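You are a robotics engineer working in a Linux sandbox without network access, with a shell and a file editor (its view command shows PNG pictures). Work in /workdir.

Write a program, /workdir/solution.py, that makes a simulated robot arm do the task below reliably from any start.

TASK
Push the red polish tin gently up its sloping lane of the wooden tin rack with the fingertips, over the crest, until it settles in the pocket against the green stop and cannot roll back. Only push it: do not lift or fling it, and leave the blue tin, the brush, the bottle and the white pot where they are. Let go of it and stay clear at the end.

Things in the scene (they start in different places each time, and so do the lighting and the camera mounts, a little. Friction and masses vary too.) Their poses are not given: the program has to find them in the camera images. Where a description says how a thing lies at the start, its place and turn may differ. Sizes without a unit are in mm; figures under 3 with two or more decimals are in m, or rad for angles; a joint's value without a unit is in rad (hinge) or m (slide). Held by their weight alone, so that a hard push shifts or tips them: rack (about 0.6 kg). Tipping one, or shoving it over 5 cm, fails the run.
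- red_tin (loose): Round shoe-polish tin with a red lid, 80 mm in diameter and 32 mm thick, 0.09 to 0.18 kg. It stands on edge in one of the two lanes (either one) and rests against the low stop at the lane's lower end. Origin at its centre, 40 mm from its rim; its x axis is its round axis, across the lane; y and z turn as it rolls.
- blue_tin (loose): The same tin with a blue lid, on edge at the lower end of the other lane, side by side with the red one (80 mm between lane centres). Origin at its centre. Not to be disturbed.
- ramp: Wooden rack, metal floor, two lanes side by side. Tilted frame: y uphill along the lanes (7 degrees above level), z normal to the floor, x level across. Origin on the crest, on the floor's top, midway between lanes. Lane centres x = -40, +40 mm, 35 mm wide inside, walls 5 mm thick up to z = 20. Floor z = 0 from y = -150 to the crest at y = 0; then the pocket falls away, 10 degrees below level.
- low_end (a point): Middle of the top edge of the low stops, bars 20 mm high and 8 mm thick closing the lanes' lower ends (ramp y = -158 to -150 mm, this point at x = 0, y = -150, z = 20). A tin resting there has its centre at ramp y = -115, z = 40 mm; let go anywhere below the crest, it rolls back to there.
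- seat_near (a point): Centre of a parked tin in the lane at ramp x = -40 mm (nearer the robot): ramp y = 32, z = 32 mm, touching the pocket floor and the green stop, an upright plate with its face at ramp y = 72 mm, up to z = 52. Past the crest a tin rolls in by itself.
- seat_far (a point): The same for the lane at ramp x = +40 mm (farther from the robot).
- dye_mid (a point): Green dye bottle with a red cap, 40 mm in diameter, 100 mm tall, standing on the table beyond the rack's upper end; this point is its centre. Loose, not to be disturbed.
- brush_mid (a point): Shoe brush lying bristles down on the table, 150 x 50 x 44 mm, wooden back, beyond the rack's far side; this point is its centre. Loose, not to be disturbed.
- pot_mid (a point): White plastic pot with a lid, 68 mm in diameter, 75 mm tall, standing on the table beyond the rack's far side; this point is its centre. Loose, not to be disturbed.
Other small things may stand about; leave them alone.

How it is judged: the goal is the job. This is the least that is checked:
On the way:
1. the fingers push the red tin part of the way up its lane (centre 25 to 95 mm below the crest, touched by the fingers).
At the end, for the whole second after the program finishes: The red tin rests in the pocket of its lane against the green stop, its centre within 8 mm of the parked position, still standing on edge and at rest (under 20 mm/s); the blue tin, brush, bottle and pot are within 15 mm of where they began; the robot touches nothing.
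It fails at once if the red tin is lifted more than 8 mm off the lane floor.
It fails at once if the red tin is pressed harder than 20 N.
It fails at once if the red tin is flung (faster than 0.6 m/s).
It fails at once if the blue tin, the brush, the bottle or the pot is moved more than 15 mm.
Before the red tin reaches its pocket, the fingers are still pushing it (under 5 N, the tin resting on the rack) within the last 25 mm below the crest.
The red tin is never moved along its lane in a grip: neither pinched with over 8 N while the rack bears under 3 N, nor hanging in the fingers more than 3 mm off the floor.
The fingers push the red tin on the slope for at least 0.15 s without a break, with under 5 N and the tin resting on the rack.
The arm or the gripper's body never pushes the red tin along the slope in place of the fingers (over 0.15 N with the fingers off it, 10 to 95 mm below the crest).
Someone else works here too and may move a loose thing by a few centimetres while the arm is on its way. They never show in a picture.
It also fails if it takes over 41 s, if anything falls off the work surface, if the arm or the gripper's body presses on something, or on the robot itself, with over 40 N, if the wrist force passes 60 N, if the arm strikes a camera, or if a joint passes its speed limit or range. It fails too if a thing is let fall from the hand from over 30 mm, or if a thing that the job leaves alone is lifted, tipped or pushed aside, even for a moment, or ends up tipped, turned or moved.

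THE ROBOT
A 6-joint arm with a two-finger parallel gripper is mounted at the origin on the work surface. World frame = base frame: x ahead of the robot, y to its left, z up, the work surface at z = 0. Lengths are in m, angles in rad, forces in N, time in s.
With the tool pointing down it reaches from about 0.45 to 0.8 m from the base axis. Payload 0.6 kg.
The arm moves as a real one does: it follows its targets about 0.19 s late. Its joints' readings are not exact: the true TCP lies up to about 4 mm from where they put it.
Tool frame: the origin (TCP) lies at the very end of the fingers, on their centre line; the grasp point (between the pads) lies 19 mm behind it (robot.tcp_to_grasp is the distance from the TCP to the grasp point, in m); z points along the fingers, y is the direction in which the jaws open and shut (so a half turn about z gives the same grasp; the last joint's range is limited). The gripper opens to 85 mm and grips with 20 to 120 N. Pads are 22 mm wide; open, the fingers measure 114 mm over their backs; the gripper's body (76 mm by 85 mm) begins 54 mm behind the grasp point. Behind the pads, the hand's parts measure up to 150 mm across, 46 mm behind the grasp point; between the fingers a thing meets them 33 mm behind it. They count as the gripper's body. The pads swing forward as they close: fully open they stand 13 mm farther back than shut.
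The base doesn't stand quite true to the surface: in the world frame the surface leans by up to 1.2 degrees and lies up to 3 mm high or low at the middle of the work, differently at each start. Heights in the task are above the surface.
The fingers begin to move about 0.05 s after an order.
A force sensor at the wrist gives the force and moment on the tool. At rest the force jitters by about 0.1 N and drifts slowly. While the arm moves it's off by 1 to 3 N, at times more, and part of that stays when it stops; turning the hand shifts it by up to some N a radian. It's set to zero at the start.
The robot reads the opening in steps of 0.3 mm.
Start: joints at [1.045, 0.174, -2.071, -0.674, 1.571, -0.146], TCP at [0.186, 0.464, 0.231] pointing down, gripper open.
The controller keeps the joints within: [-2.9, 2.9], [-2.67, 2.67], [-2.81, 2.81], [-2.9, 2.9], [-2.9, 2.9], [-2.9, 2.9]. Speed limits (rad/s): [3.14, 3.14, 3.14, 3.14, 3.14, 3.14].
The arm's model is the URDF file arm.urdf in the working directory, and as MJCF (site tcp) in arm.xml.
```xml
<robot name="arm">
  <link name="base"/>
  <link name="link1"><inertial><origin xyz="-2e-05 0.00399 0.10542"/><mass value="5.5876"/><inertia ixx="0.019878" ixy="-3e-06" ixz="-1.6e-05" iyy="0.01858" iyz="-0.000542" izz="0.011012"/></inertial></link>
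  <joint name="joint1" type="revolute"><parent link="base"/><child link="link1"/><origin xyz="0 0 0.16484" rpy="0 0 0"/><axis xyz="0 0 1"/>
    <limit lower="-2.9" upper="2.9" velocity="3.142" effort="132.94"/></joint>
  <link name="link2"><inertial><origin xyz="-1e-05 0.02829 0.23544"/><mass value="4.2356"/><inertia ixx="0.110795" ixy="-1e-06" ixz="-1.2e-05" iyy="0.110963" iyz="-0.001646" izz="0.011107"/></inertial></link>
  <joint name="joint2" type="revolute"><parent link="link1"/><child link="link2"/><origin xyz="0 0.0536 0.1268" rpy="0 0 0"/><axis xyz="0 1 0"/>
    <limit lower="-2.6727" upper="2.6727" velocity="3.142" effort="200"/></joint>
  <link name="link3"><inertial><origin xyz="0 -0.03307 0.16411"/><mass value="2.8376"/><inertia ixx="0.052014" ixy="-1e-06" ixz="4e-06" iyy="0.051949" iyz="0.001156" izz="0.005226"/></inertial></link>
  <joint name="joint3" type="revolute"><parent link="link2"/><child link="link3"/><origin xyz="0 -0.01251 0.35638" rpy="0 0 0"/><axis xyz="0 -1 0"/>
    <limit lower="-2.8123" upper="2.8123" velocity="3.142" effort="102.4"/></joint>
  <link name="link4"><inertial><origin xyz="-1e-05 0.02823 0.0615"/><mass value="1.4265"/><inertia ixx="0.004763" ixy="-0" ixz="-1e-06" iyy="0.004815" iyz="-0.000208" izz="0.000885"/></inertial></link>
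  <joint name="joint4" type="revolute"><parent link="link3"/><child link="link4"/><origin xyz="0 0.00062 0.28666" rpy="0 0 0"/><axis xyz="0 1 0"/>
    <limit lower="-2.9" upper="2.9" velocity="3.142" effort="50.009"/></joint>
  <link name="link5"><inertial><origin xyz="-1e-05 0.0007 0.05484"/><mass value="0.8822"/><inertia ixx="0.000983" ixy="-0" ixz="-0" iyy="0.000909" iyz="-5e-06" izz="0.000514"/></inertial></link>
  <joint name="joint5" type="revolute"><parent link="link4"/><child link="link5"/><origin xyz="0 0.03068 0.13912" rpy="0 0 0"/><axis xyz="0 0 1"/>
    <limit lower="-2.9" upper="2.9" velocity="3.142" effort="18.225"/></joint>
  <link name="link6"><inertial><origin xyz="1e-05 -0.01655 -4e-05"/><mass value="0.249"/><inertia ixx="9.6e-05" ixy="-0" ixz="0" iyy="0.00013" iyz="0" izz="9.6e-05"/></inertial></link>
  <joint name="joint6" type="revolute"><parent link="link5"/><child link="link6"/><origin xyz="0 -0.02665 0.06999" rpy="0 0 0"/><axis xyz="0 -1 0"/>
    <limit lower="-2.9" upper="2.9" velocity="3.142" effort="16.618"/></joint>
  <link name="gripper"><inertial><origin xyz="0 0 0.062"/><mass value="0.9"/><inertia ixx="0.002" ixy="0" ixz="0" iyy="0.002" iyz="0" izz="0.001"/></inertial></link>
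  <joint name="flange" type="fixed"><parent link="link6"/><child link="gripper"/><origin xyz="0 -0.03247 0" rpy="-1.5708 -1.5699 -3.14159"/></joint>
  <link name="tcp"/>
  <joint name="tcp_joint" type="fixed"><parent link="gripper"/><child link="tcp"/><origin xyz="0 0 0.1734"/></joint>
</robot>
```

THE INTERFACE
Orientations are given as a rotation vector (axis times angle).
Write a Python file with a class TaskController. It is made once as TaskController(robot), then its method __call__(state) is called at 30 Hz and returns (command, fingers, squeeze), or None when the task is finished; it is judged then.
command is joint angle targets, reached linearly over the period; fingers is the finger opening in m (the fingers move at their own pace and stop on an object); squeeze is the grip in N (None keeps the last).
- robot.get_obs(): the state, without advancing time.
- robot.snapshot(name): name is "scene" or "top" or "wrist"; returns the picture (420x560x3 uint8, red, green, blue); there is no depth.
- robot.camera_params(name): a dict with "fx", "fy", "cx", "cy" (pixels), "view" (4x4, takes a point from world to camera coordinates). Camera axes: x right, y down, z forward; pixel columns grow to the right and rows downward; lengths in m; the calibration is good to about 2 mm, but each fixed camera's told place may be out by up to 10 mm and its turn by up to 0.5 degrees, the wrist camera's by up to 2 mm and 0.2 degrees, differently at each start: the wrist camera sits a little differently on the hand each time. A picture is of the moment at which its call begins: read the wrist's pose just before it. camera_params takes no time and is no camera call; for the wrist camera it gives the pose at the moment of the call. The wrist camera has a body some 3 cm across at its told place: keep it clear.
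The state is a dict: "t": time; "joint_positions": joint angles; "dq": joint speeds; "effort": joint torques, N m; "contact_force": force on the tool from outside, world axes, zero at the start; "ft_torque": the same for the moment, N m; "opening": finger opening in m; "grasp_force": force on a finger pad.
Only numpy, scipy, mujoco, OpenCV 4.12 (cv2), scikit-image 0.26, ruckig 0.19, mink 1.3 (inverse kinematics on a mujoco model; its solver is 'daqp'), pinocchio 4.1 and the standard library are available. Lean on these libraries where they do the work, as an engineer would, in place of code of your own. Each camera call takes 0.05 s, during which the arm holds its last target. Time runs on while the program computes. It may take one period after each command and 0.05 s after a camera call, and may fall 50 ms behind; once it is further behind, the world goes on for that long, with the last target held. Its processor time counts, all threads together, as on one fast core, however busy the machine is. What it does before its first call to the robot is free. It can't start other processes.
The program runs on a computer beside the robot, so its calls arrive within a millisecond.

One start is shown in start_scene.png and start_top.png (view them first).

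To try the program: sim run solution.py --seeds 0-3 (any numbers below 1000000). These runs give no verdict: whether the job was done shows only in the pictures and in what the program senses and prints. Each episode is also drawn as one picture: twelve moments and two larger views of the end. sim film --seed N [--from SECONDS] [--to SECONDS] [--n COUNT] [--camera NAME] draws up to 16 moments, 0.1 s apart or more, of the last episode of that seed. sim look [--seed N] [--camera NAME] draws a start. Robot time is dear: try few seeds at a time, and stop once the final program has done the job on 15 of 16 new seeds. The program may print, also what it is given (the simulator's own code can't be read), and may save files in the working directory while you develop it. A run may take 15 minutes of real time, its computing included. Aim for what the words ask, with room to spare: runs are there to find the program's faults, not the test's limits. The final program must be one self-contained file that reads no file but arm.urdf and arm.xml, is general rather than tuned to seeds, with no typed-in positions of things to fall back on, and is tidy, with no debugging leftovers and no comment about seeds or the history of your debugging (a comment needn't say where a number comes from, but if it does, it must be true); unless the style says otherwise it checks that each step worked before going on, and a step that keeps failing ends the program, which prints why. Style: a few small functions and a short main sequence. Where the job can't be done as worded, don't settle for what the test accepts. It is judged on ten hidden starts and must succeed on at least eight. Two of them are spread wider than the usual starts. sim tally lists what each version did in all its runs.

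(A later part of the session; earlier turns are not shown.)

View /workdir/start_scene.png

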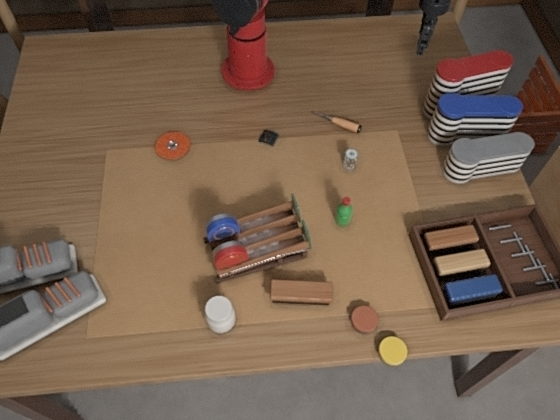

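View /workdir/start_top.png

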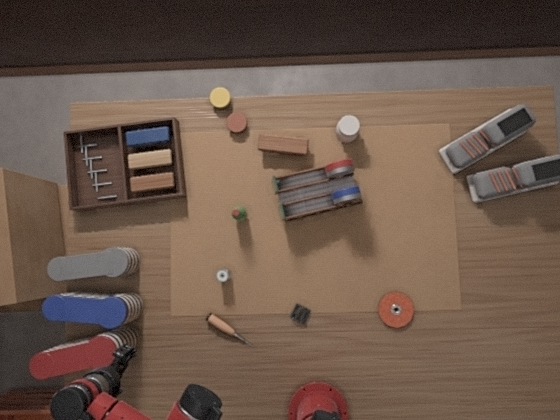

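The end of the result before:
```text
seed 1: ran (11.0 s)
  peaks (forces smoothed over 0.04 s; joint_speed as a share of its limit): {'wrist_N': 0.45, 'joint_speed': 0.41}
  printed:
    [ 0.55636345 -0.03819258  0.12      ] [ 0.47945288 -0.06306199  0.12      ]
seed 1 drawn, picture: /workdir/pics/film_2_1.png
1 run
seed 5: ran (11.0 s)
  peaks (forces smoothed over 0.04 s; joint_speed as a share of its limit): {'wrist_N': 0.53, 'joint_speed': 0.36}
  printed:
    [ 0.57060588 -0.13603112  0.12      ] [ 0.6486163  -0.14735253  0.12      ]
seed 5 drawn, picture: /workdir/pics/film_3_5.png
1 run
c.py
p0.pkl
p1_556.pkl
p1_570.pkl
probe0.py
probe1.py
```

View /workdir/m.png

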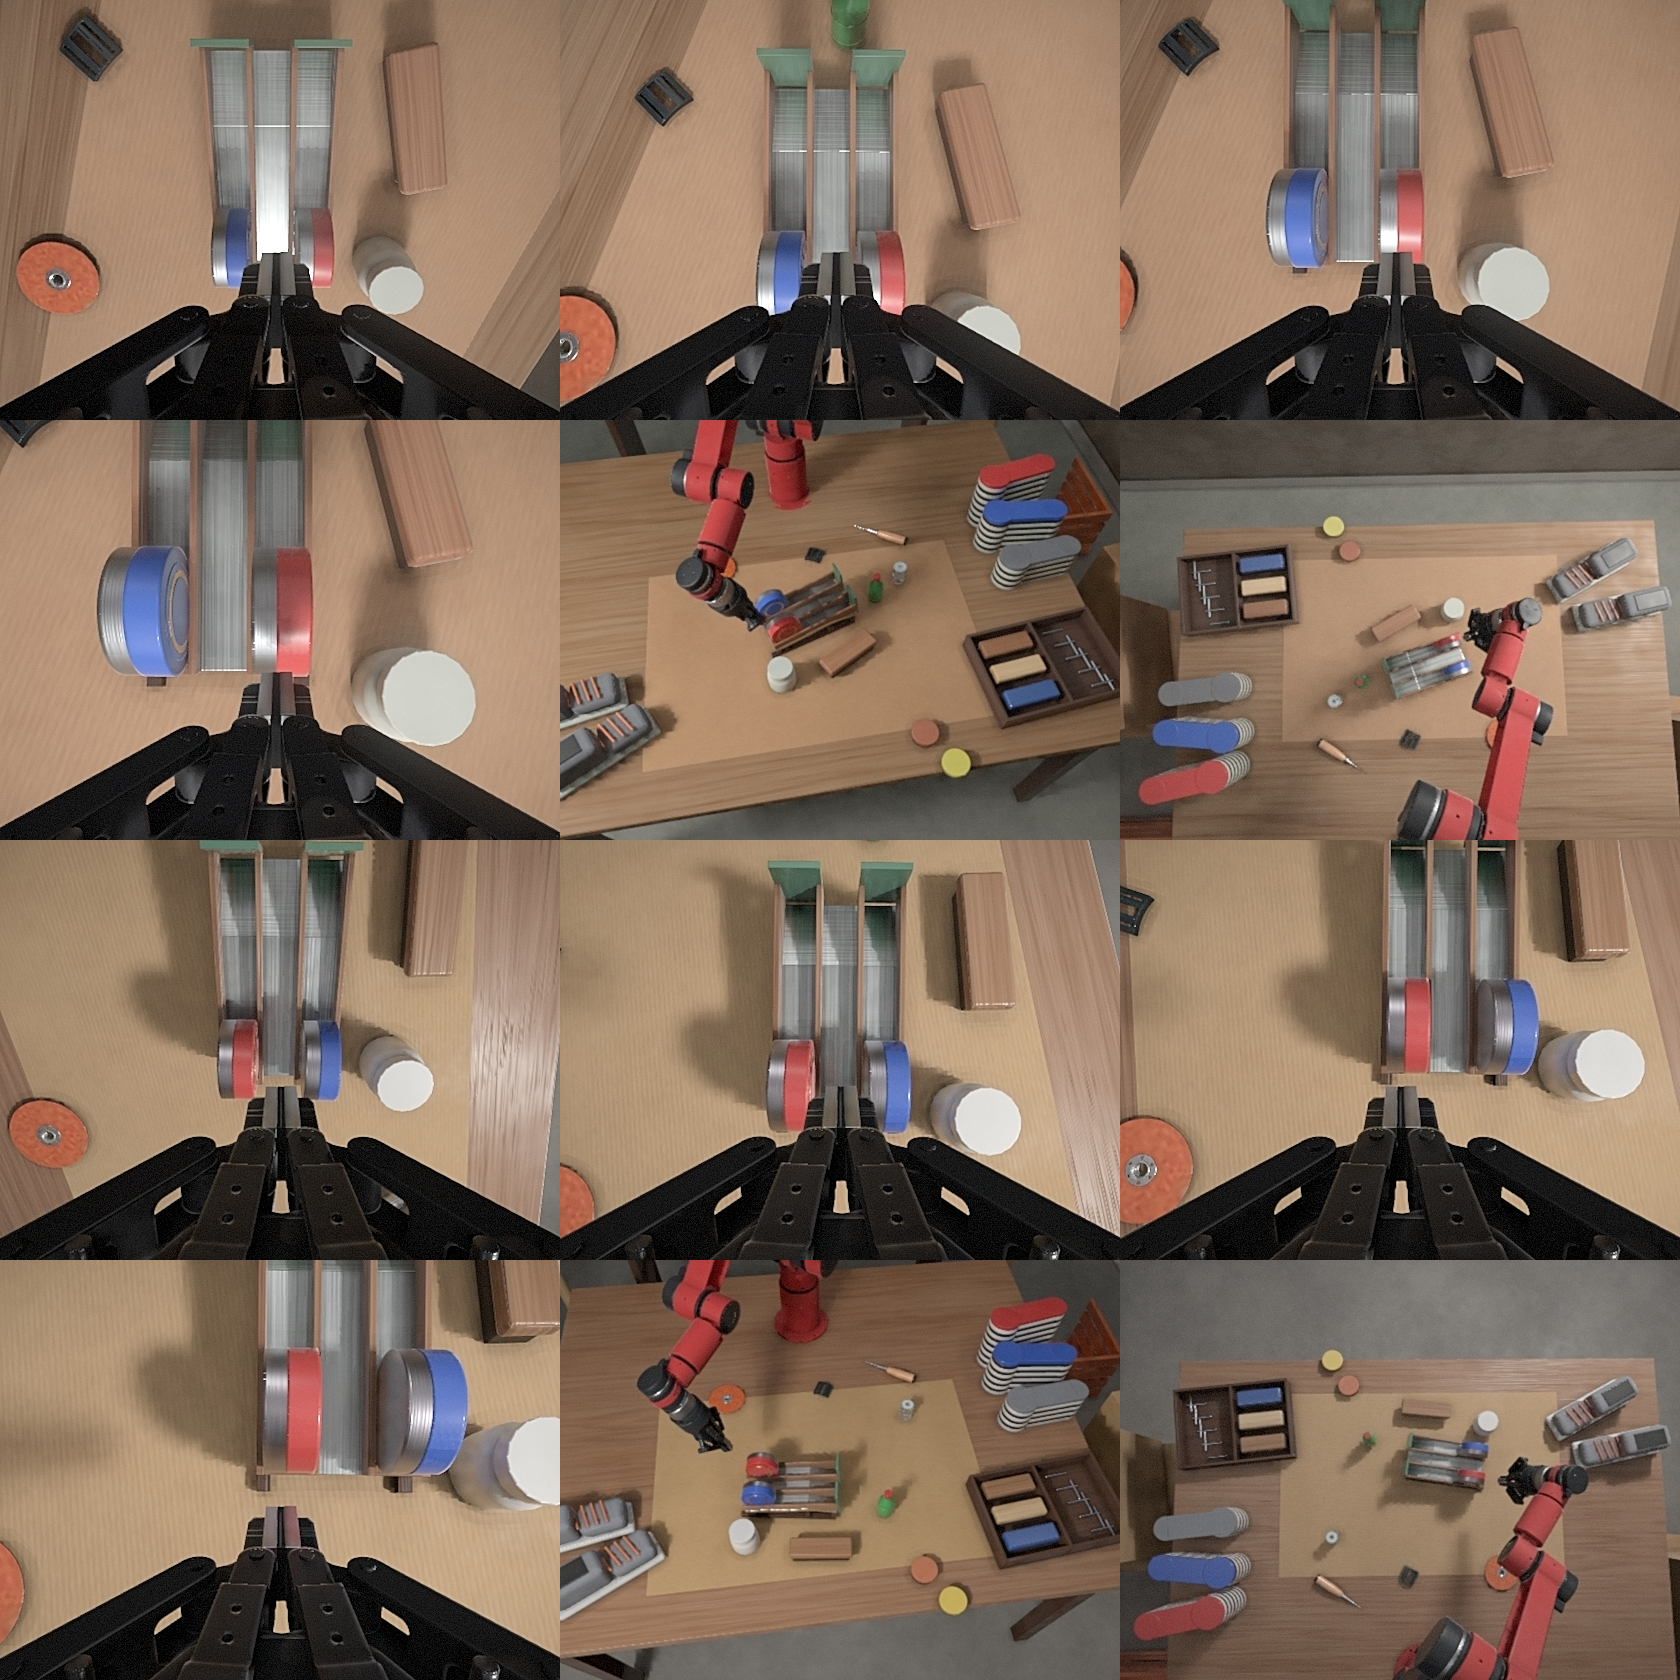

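```bash
cd /workdir; cat > dev/v.py <<'E'
import cv2,numpy as np,pickle,glob,mujoco
np.set_printoptions(precision=4,suppress=True)
m=mujoco.MjModel.from_xml_path('arm.xml');d=mujoco.MjData(m)
def fk(q):
    d.qpos[:]=q;mujoco.mj_kinematics(m,d);T=np.eye(4);T[:3,:3]=d.site_xmat.reshape(3,3);T[:3,3]=d.site_xpos;return T
rows=[]
for f in sorted(glob.glob('dev/p1_*')):
    V,L=pickle.load(open(f,'rb'))
    print({k:v for k,v in V[2][1].items() if k!='view'})
    for v in V[2:4]: print(np.linalg.inv(v[1]['view']@fk(v[3]['joint_positions']))[:3])
    for st,q in L[::12]: print(round(st['t'],2),st['contact_force'],(fk(st['joint_positions'])-fk(q))[:3,3],round(st['opening'],4),round(st['grasp_force'],1))
    im=V[3][2][10:330,170:380]; g=cv2.GaussianBlur(im,(3,3),0).astype('f4'); R,G,B=g.transpose(2,0,1);S=g.mean(2)+15
    ch=[(R-2*G+B)/S,(B-R)/S,(G-R)/S*3]
    rows.append(np.hstack([im[...,::-1]]+[cv2.applyColorMap(np.clip(c*255,0,255).astype('u1'),cv2.COLORMAP_TURBO) for c in ch]))
cv2.imwrite('m.png',cv2.resize(np.vstack(rows),None,fx=2.3,fy=2.3,interpolation=cv2.INTER_CUBIC))
E
python dev/v.py
```

View /workdir/m.png

```text
{'fx': 352.5533303339597, 'fy': 352.5533303339597, 'cx': 279.06343047324646, 'cy': 201.1436458043447}
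[[ 0.0004 -0.9548 -0.2973  0.0765]
 [ 1.     -0.0001  0.0016 -0.0002]
 [-0.0016 -0.2973  0.9548 -0.1416]]
[[ 0.0004 -0.9548 -0.2973  0.0765]
 [ 1.     -0.0001  0.0016 -0.0002]
 [-0.0016 -0.2973  0.9548 -0.1416]]
0.0 [0. 0. 0.] [ 0.1851  0.6233 -0.9136] 0.0853 0.0
0.5 [-0.1577  0.9148  0.34  ] [-0.0046  0.0069 -0.0002] 0.0361 0.0
0.9 [-0.2042  0.9127 -0.0192] [-0.0175  0.0261 -0.002 ] 0.0 0.0
1.3 [-0.5077  0.6695  1.6085] [-0.0291  0.0453 -0.0027] 0.0 0.0
1.7 [-0.7978 -0.153  -0.5885] [-0.034   0.0536 -0.0031] 0.0 0.0
2.1 [ 0.5738  0.9483 -0.3746] [-0.0307  0.047  -0.0028] 0.0 0.0
2.5 [1.4829 1.356  0.1079] [-0.0193  0.0282 -0.0017] 0.0 0.0
2.9 [0.3907 1.0782 0.0378] [-0.0061  0.0077 -0.0004] 0.0 0.0
3.3 [ 0.639   1.094  -0.0585] [-0.0003  0.0005 -0.    ] 0.0 0.0
3.7 [ 0.7183  1.2243 -0.1193] [-0.      0.0001  0.    ] 0.0 0.0
4.15 [0.7931 1.2908 0.2814] [-0.0016  0.0051  0.0035] 0.0 0.0
4.55 [1.9877 1.2261 0.7218] [-0.0039  0.0119  0.0081] 0.0 0.0
4.95 [ 0.3088 -0.1824 -0.7425] [-0.0027  0.0071  0.0045] 0.0 0.0
5.35 [ 0.7761  0.4597 -0.422 ] [-0.0002  0.0003  0.0001] 0.0 0.0
5.75 [ 0.7358  0.8375 -0.3541] [0.     0.0001 0.0001] 0.0 0.0
6.2 [ 0.258   1.12   -0.2459] [-0.0038  0.0032  0.0018] 0.0 0.0
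6.6 [ 0.6419  0.7949 -0.9201] [-0.012   0.0099  0.0051] 0.0 0.0
7.0 [ 0.9903  0.3849 -0.5495] [-0.0046  0.0036  0.0016] 0.0 0.0
7.4 [ 0.6837  0.4725 -0.4167] [-0.0001  0.0002  0.0002] 0.0 0.0
7.85 [ 0.5795  0.6414 -0.3513] [-0.      0.0001  0.0004] 0.0 0.0
8.25 [ 0.0598  0.9273 -0.2832] [-0.0003  0.0018  0.0146] 0.0 0.0
8.65 [ 0.499   0.7128 -0.6334] [-0.0008  0.002   0.0146] 0.0 0.0
9.05 [ 1.0967  0.5929 -0.7919] [0.     0.0001 0.0013] 0.0 0.0
9.45 [ 0.8215  0.6183 -0.3801] [ 0.0001 -0.      0.0002] 0.0 0.0
{'fx': 352.5533303339597, 'fy': 352.5533303339597, 'cx': 279.06343047324646, 'cy': 201.1436458043447}
[[ 0.0004 -0.9548 -0.2973  0.0765]
 [ 1.     -0.0001  0.0016 -0.0002]
 [-0.0016 -0.2973  0.9548 -0.1416]]
[[ 0.0004 -0.9548 -0.2973  0.0765]
 [ 1.     -0.0001  0.0016 -0.0002]
 [-0.0016 -0.2973  0.9548 -0.1416]]
0.0 [0. 0. 0.] [ 0.1833  0.62   -0.9175] 0.0853 0.0
0.5 [-0.2461  0.6557 -0.3977] [-0.0068  0.0072 -0.0015] 0.0361 0.0
0.9 [ 0.0668  0.58   -0.5474] [-0.0236  0.0306 -0.0024] 0.0 0.0
1.3 [-0.5299  1.8482  0.2974] [-0.0394  0.0536 -0.0033] 0.0 0.0
1.7 [-0.8254  0.5547  0.2107] [-0.0469  0.0637 -0.0041] 0.0 0.0
2.1 [ 1.6377 -1.0402  1.2621] [-0.0416  0.0559 -0.0036] 0.0 0.0
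2.5 [ 0.0505 -0.8637  0.6493] [-0.0263  0.0334 -0.0031] 0.0 0.0
2.9 [ 0.6541 -0.7875 -0.2127] [-0.0086  0.0089 -0.0023] 0.0 0.0
3.3 [-0.3106 -0.352   0.3973] [-0.0005  0.0006 -0.0002] 0.0 0.0
3.7 [-0.1916 -0.2612 -0.2068] [-0.      0.0001 -0.    ] 0.0 0.0
4.15 [-0.345  -0.0921 -0.0848] [0.0012 0.0054 0.004 ] 0.0 0.0
4.55 [-1.1555 -0.8968  0.3344] [0.0016 0.0125 0.008 ] 0.0 0.0
4.95 [-0.8108 -0.6322 -0.3437] [0.0005 0.0075 0.0043] 0.0 0.0
5.35 [-0.0146 -1.0192 -0.1591] [0.     0.0005 0.0002] 0.0 0.0
5.75 [ 0.1266 -1.2465 -0.0595] [0.0001 0.0002 0.0001] 0.0 0.0
6.2 [-0.0261 -1.3731  0.4116] [0.005  0.0035 0.0018] 0.0 0.0
6.6 [ 0.0074 -0.6281 -0.2797] [0.0142 0.011  0.0052] 0.0 0.0
7.0 [-0.0039 -1.1604 -0.1602] [0.0053 0.0039 0.002 ] 0.0 0.0
7.4 [-0.1803 -1.5131  0.0903] [0.0003 0.0003 0.0001] 0.0 0.0
7.85 [-0.2662 -1.2814 -0.1143] [0.     0.0001 0.0004] 0.0 0.0
8.25 [ 0.1741 -0.2618  0.3131] [0.0005 0.0019 0.0148] 0.0 0.0
8.65 [ 0.5224 -0.7811 -0.179 ] [0.0002 0.0021 0.0146] 0.0 0.0
9.05 [-0.329  -1.1357  0.1603] [0.0001 0.0001 0.0013] 0.0 0.0
9.45 [-0.2284 -1.0714  0.3636] [ 0.0001 -0.      0.0002] 0.0 0.0
```

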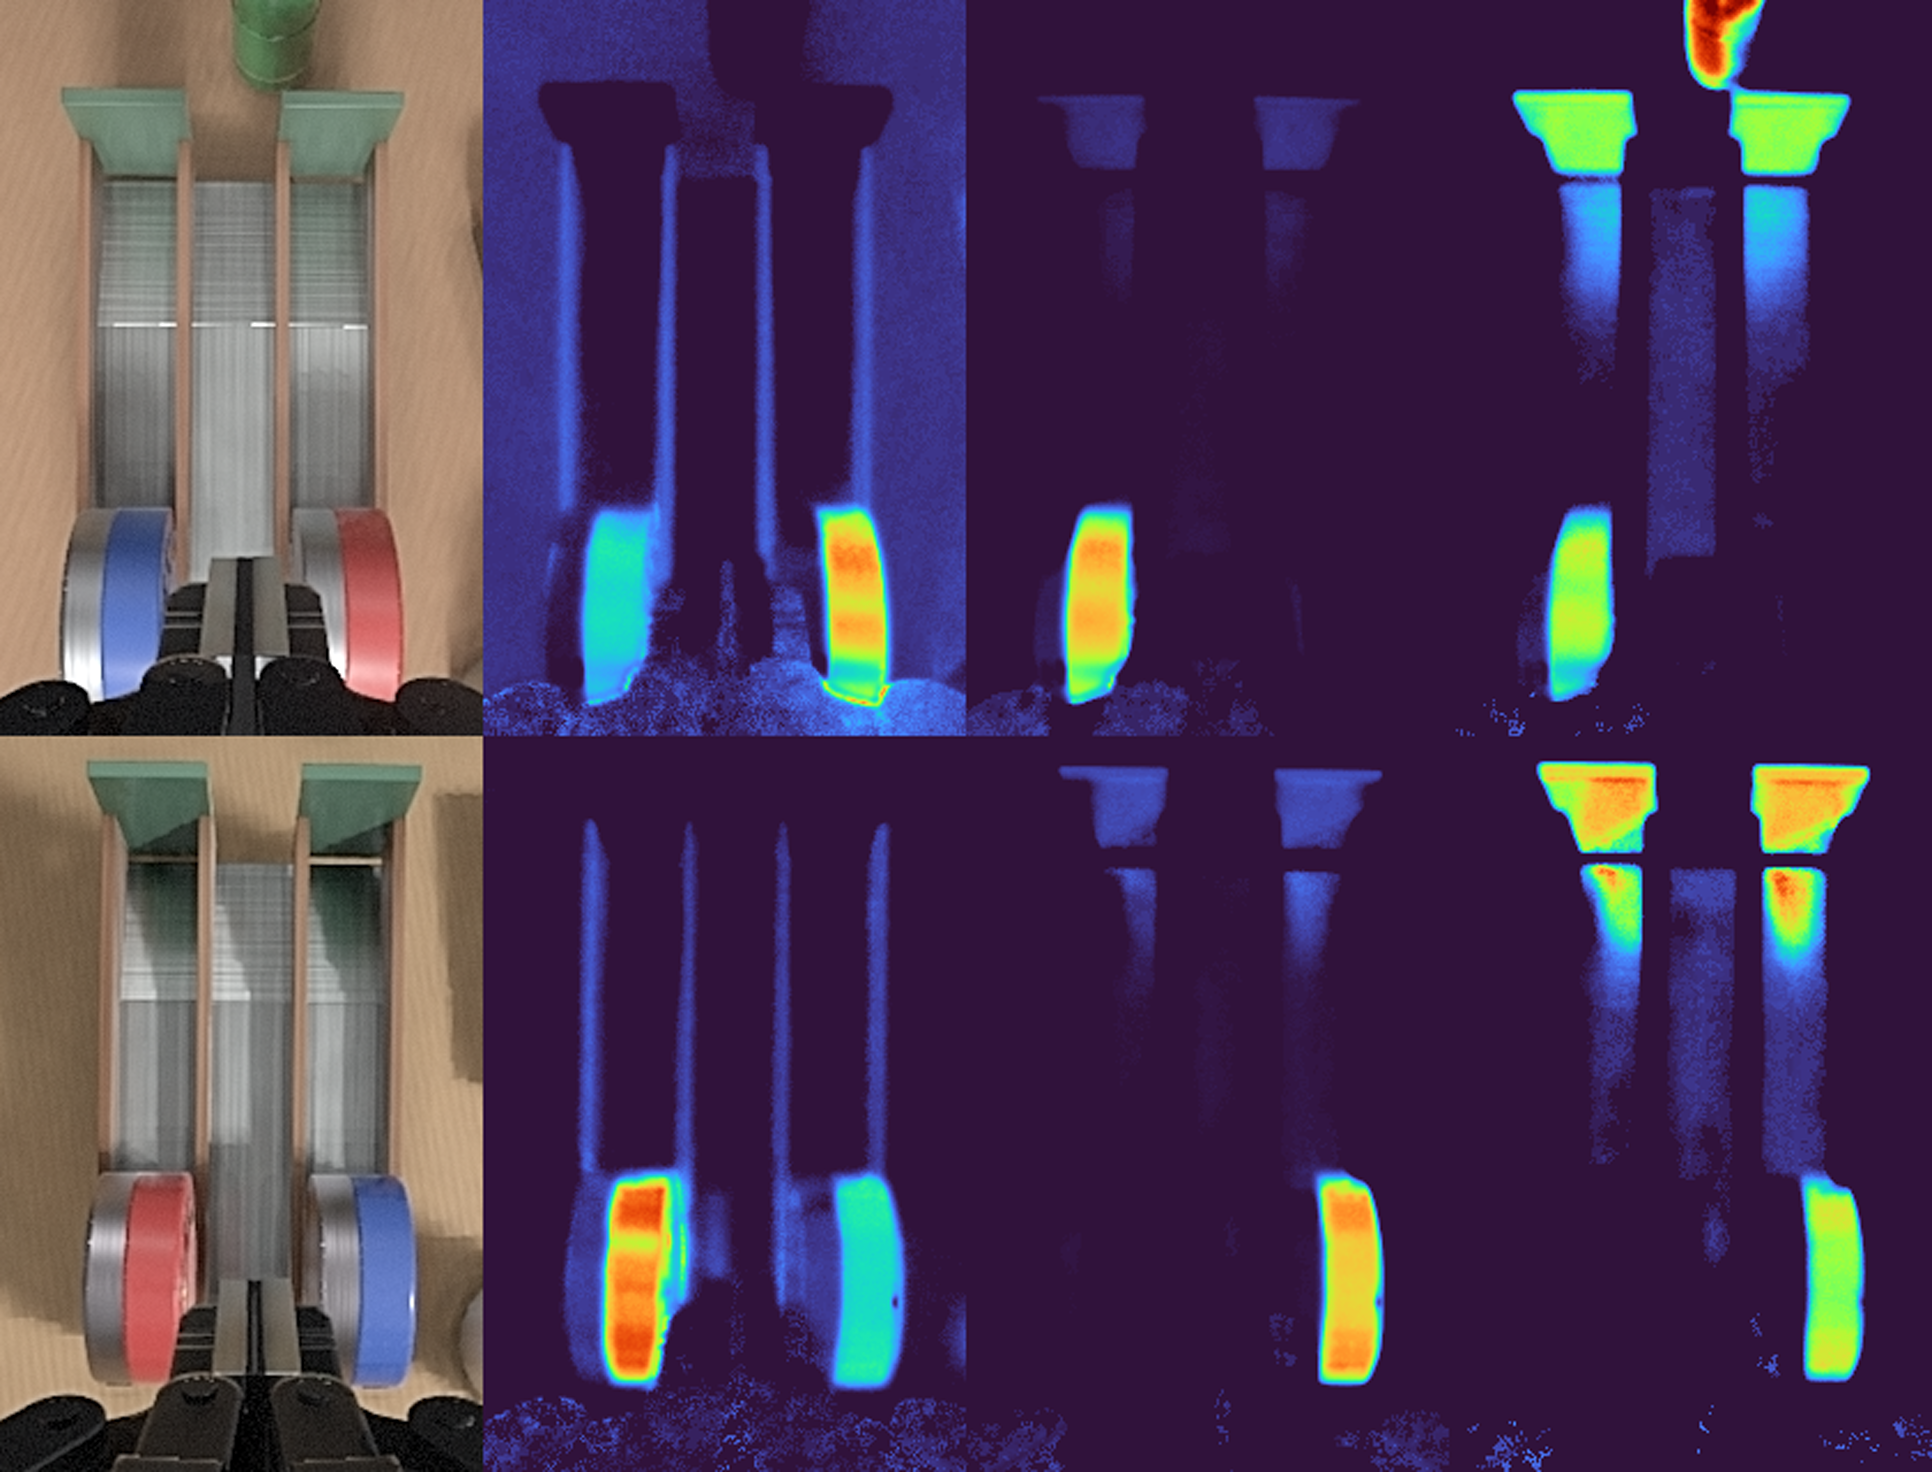

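```bash
cd /workdir; cat > solution.py <<'E'
"""Push the red polish tin up its lane and over the crest with the shut fingertips.

A fixed camera finds the pair of tins roughly. The wrist camera then gives the rack's pose,
by fitting the outlines of the two lids and the two green stops. Poses are 4x4 matrices;
`rack` is the pose of the ramp frame in the world. Lengths are in m.
"""
import itertools

import cv2
import mink
import mujoco
import numpy as np
from ruckig import InputParameter, Ruckig, Trajectory
from scipy.ndimage import map_coordinates
from scipy.optimize import least_squares
from scipy.spatial.transform import Rotation, Slerp

# The rack and the tins, in the ramp frame.
SLOPE = np.radians(7)
LANE_X = 0.040
TIN_RADIUS = 0.040
TIN_LOW = np.array([0, -0.115, 0.040])
TIN_SEAT = np.array([0, 0.032, 0.032])
LID_X = (-0.001, 0.016)         # the coloured part of a tin, about its centre
STOP_BOX = ((-0.0225, 0.0225), (0.072, 0.078), (0.0, 0.052))
HIDDEN_Z = 0.025                # the walls may hide what is lower
LID_HEIGHT = 0.11               # of the lids' visible part over the table; only starts the fit

# The hand, in the ramp frame.
LEAN = np.radians(18)           # leaning back, so that only the fingertips meet the tin
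TIP_TO_CENTRE = 0.050           # from the TCP to the centre of the tin it pushes
SURVEY_YZ = (-0.115, 0.170)
HOVER_YZ = (-0.185, 0.110)
BEHIND_YZ = (-0.180, 0.033)
PUSH_Z = 0.029                  # above the walls but below the tin's axis, where it rolls freely
RELEASE_Y = 0.018               # tin's centre at the end of the push: past the crest, short of the stop
CLEAR_YZ = (-0.060, 0.130)

PERIOD = 1 / 30
SETTLE_TIME = 0.5
OPEN, SHUT, SQUEEZE = 0.085, 0.0, 20.0
TRAVEL_SPEED, NEAR_SPEED, PUSH_SPEED = 0.35, 0.08, 0.035
FORCE_LIMIT = 6.0
TOLERANCE = 0.006
LAST_PUSH_TIME = 30.0


class StepFailed(Exception):
    """A step did not work; the message says why."""


# ---------------------------------------------------------------- geometry

def pose(position, rotation=Rotation.identity()):
    matrix = np.eye(4)
    matrix[:3, :3], matrix[:3, 3] = rotation.as_matrix(), position
    return matrix


def transform(matrix, points):
    return points @ matrix[:3, :3].T + matrix[:3, 3]


def hand_pose(rack, x, y, z):
    """TCP at a ramp point, jaws across the lane, wrist camera on the uphill side."""
    down = Rotation.from_matrix([[0, 1, 0], [1, 0, 0], [0, 0, -1]])
    return rack @ pose([x, y, z], Rotation.from_euler("x", LEAN) * down)


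def lid_shape(lane, centre):
    angles = np.linspace(0, 2 * np.pi, 48, endpoint=False)
    return centre + [(lane + x, TIN_RADIUS * np.cos(a), TIN_RADIUS * np.sin(a))
                     for x in LID_X for a in angles]


def rack_parts(lane, red_centre=TIN_LOW):
    """The coloured convex parts as (colour, vertices), with the red tin in `lane`."""
    stop = np.array(list(itertools.product(*STOP_BOX)))
    return [("red", lid_shape(lane, red_centre)), ("blue", lid_shape(-lane, TIN_LOW)),
            ("green", stop + [lane, 0, 0]), ("green", stop - [lane, 0, 0])]


# ---------------------------------------------------------------- vision

class View:
    """One picture, as maps of how red, blue and green it is, with its camera's geometry."""

    def __init__(self, robot, camera):
        params = robot.camera_params(camera)
        image = cv2.GaussianBlur(robot.snapshot(camera).astype(np.float32), (3, 3), 0)
        self.from_world = np.array(params["view"])
        self.focal = np.array([params["fx"], params["fy"]])
        self.centre = np.array([params["cx"], params["cy"]])
        r, g, b = cv2.split(image)
        self.brightness = (r + g + b) / 3
        excess = {"red": r - g - abs(g - b), "blue": 1.5 * (b - g), "green": 3 * (g - r) + 30}
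        self.colour = {name: np.clip(value / (self.brightness + 25), 0, 0.8)
                       for name, value in excess.items()}

    def project(self, points):
        local = transform(self.from_world, points)
        return local[:, :2] / local[:, 2:] * self.focal + self.centre

    def lid_sized_blobs(self, colour):
        """World positions of the patches of a colour that could be a lid."""
        mask = cv2.morphologyEx(np.uint8(self.colour[colour] > 0.35), cv2.MORPH_CLOSE, np.ones((5, 5)))
        _, _, stats, centroids = cv2.connectedComponentsWithStats(mask)
        to_world = np.linalg.inv(self.from_world)
        for pixels, centroid in zip(stats[1:, cv2.CC_STAT_AREA], centroids[1:]):
            ray = to_world[:3, :3] @ [*(centroid - self.centre) / self.focal, 1]
            depth = (LID_HEIGHT - to_world[2, 3]) / ray[2]
            if 3e-4 < pixels * depth ** 2 / self.focal.prod() < 6e-3:
                yield to_world[:3, 3] + depth * ray


def guess_rack(view):
    """Rough rack pose and the red tin's lane, from two lids a lane apart; None if there are none."""
    pairs = [(abs(np.linalg.norm(red - blue) - 2 * LANE_X), red, blue) for red, blue
             in itertools.product(view.lid_sized_blobs("red"), view.lid_sized_blobs("blue"))]
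    error, red, blue = min(pairs, key=lambda pair: pair[0], default=(np.inf, None, None))
    if error > 0.025:
        return None
    side = np.sign(red[0] - blue[0])
    across = side * (red - blue)
    turn = Rotation.from_euler("xz", [SLOPE, np.arctan2(across[1], across[0])])
    between_lids = TIN_LOW + [np.mean(LID_X), 0, TIN_RADIUS / 2]
    return pose((red + blue) / 2 - turn.apply(between_lids), turn), side * LANE_X


def outline(view, rack, vertices):
    """Ramp points along a convex part's silhouette, and its outward normals in the picture."""
    pixels = view.project(transform(rack, vertices))
    hull = cv2.convexHull(pixels.astype(np.float32), returnPoints=False).ravel()
    points, normals = [], []
    for i, j in zip(hull, np.roll(hull, -1)):
        du, dv = pixels[j] - pixels[i]
        length = np.hypot(du, dv)
        count = int(length / 4 + 0.75)
        for k in range(count):
            points.append(vertices[i] + (k + 0.5) / count * (vertices[j] - vertices[i]))
            normals.append([dv / length, -du / length])
    points, normals = np.reshape(points, (-1, 3)), np.reshape(normals, (-1, 2))
    visible = points[:, 2] > HIDDEN_Z
    return points[visible], normals[visible]


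def match_edges(view, rack, part, reach):
    """Find where a part's colour ends within `reach` pixels of its expected outline."""
    colour, vertices = part
    points, normals = outline(view, rack, vertices)
    steps = np.arange(-reach, reach + 0.25, 0.5)
    lines = view.project(transform(rack, points))[:, None] + steps[:, None] * normals[:, None]

    def sample(image, outward):
        u, v = np.moveaxis(lines + outward * normals[:, None], 2, 0)
        return map_coordinates(image, [v, u], order=1)

    drop = sample(view.colour[colour], -1.5) - sample(view.colour[colour], 1.5)
    drop[sample(view.brightness, 4) < 30] = 0      # the black fingers, or outside the picture
    found = drop.max(axis=1) > 0.18
    edges = lines[np.arange(len(lines)), drop.argmax(axis=1)]
    return points[found], normals[found], edges[found]


def fit(views, rack, parts, reaches, lean=0.01, turn=0.3, rise=0.05):
    """Move `rack` until the parts' outlines lie on the edges seen in the views.

    `lean`, `turn` and `rise` say how far its tilt, heading and height are likely to be off.
    """
    spread = np.array([0.05, 0.05, rise, lean, lean, turn])

    def moved(change):
        return pose(rack[:3, 3] + change[:3],
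                    Rotation.from_rotvec(change[3:]) * Rotation.from_matrix(rack[:3, :3]))

    def residuals(change, matches):
        trial = moved(change)
        gaps = [((view.project(transform(trial, points)) - edges) * normals).sum(axis=1)
                for view, points, normals, edges in matches]
        return np.r_[np.arcsinh(np.concatenate(gaps)), 3 * change / spread]

    change = np.zeros(6)
    for reach in reaches:
        matches = [(view, *match_edges(view, moved(change), part, reach))
                   for view in views for part in parts]
        change = least_squares(residuals, change, args=(matches,), x_scale=spread, max_nfev=12).x
    return moved(change)


def is_seen(view, rack, part):
    """Whether a good stretch of the part's outline is where `rack` puts it."""
    return len(match_edges(view, rack, part, 1.5)[0]) >= 8
E
cat > dev/f.py <<'E'
import sys;sys.path.insert(0,'.')
from solution import *
import solution as S,pickle,glob,time
np.set_printoptions(precision=4,suppress=True)
class Fake:
    def __init__(s,v): s.v=v
    def camera_params(s,n): return s.v[1]
    def snapshot(s,n): return s.v[2]
def mk(v):
    w=View(Fake(v),v[0]);w.im=v[2];return w
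def sh(r): return np.r_[transform(r,TIN_LOW)*1000,r[:3,3]*1000,Rotation.from_matrix(r[:3,:3]).as_euler('xyz',degrees=True)].round(1)
def draw(w,r,parts,k=2):
    o=cv2.resize(w.im[...,::-1],None,fx=k,fy=k,interpolation=cv2.INTER_CUBIC)
    for p in parts:
        for u in w.project(transform(r,outline(w,r,p[1])[0])): cv2.circle(o,tuple(int(round(a)) for a in (u+.5)*k-.5),1,(0,255,255),-1)
        for u in match_edges(w,r,p,4)[2]: cv2.circle(o,tuple(int(round(a)) for a in (u+.5)*k-.5),1,(0,0,0),-1)
    return o
if __name__=='__main__':
  rows=[]
  for f in sorted(glob.glob('dev/p1_*')):
    V=[mk(v) for v in pickle.load(open(f,'rb'))[0]]
    for w in V[:2]: print('fixed',sh(guess_rack(w)[0]))
    for w in V[2:6]:
        t=time.process_time();r,l=guess_rack(w);r2=fit([w],r,rack_parts(l),(25,15,8,4,3));print(sh(r),sh(r2),[len(match_edges(w,r2,p,1.5)[0]) for p in rack_parts(l)],round(time.process_time()-t,2))
    r,l=guess_rack(V[3]);r=fit(V[2:6],r,rack_parts(l),(25,15,8,4,3));print('all',sh(r))
    rows.append(np.hstack([draw(w,r,rack_parts(l),3)[0:990,450:1150] for w in (V[2],V[3],V[5])]))
  cv2.imwrite('m.png',np.vstack(rows))
E
python dev/f.py
```

View /workdir/m.png

```text
fixed [543.6 -81.1  90.1 507.7  32.4  64.5   7.    0.   17.6]
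fixed [513.7 -60.8  90.1 474.7  51.7  64.5   7.    0.   19.1]
[517.9 -72.8  90.1 475.9  38.5  64.5   7.    0.   20.6] [521.8 -85.6  81.7 485.4  27.6  55.8   6.9   0.   17.8] [32, 28, 32, 33] 0.08
[519.2 -77.7  90.1 483.4  35.8  64.5   7.    0.   17.5] [522.1 -87.6  84.1 485.6  25.5  57.7   6.6   0.1  17.9] [32, 32, 22, 22] 0.07
[521.4 -85.   90.1 477.8  25.8  64.5   7.    0.   21.5] [522.4 -85.9  85.1 485.8  27.4  59.4   7.    0.   17.9] [34, 46, 0, 0] 0.08
[522.2 -88.   90.1 483.9  24.7  64.5   7.    0.   18.8] [521.5 -85.8  81.8 485.5  27.6  56.1   7.   -0.1  17.6] [85, 57, 0, 0] 0.08
all [521.6 -86.   81.9 485.5  27.1  55.1   6.4  -0.1  17.7]
fixed [ 622.3 -148.7   90.1  639.   -30.9   64.5    7.     0.    -8.1]
fixed [ 603.9 -140.8   90.1  621.2  -23.    64.5    7.     0.    -8.4]
[ 610.  -135.1   90.1  628.2  -17.5   64.5    7.    -0.    -8.8] [ 607.6 -146.6   77.8  626.3  -29.    52.     7.     0.    -9. ] [35, 37, 3, 4] 0.07
[ 607.9 -146.8   90.1  628.   -29.5   64.5    7.     0.    -9.7] [ 607.  -148.6   76.8  625.8  -31.2   50.6    6.7   -0.1   -9.1] [40, 43, 23, 23] 0.08
[ 606.3 -152.4   90.1  624.5  -34.8   64.5    7.     0.    -8.8] [ 609.4 -148.4   70.7  627.6  -30.8   45.     7.     0.1   -8.8] [45, 41, 0, 0] 0.06
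[ 605.9 -154.8   90.1  623.6  -37.1   64.5    7.     0.    -8.6] [ 608.8 -148.4   73.1  627.   -30.8   47.4    7.     0.1   -8.8] [57, 52, 0, 0] 0.07
all [ 607.9 -148.5   74.9  625.8  -30.7   49.6    7.2    0.6   -8.8]
```

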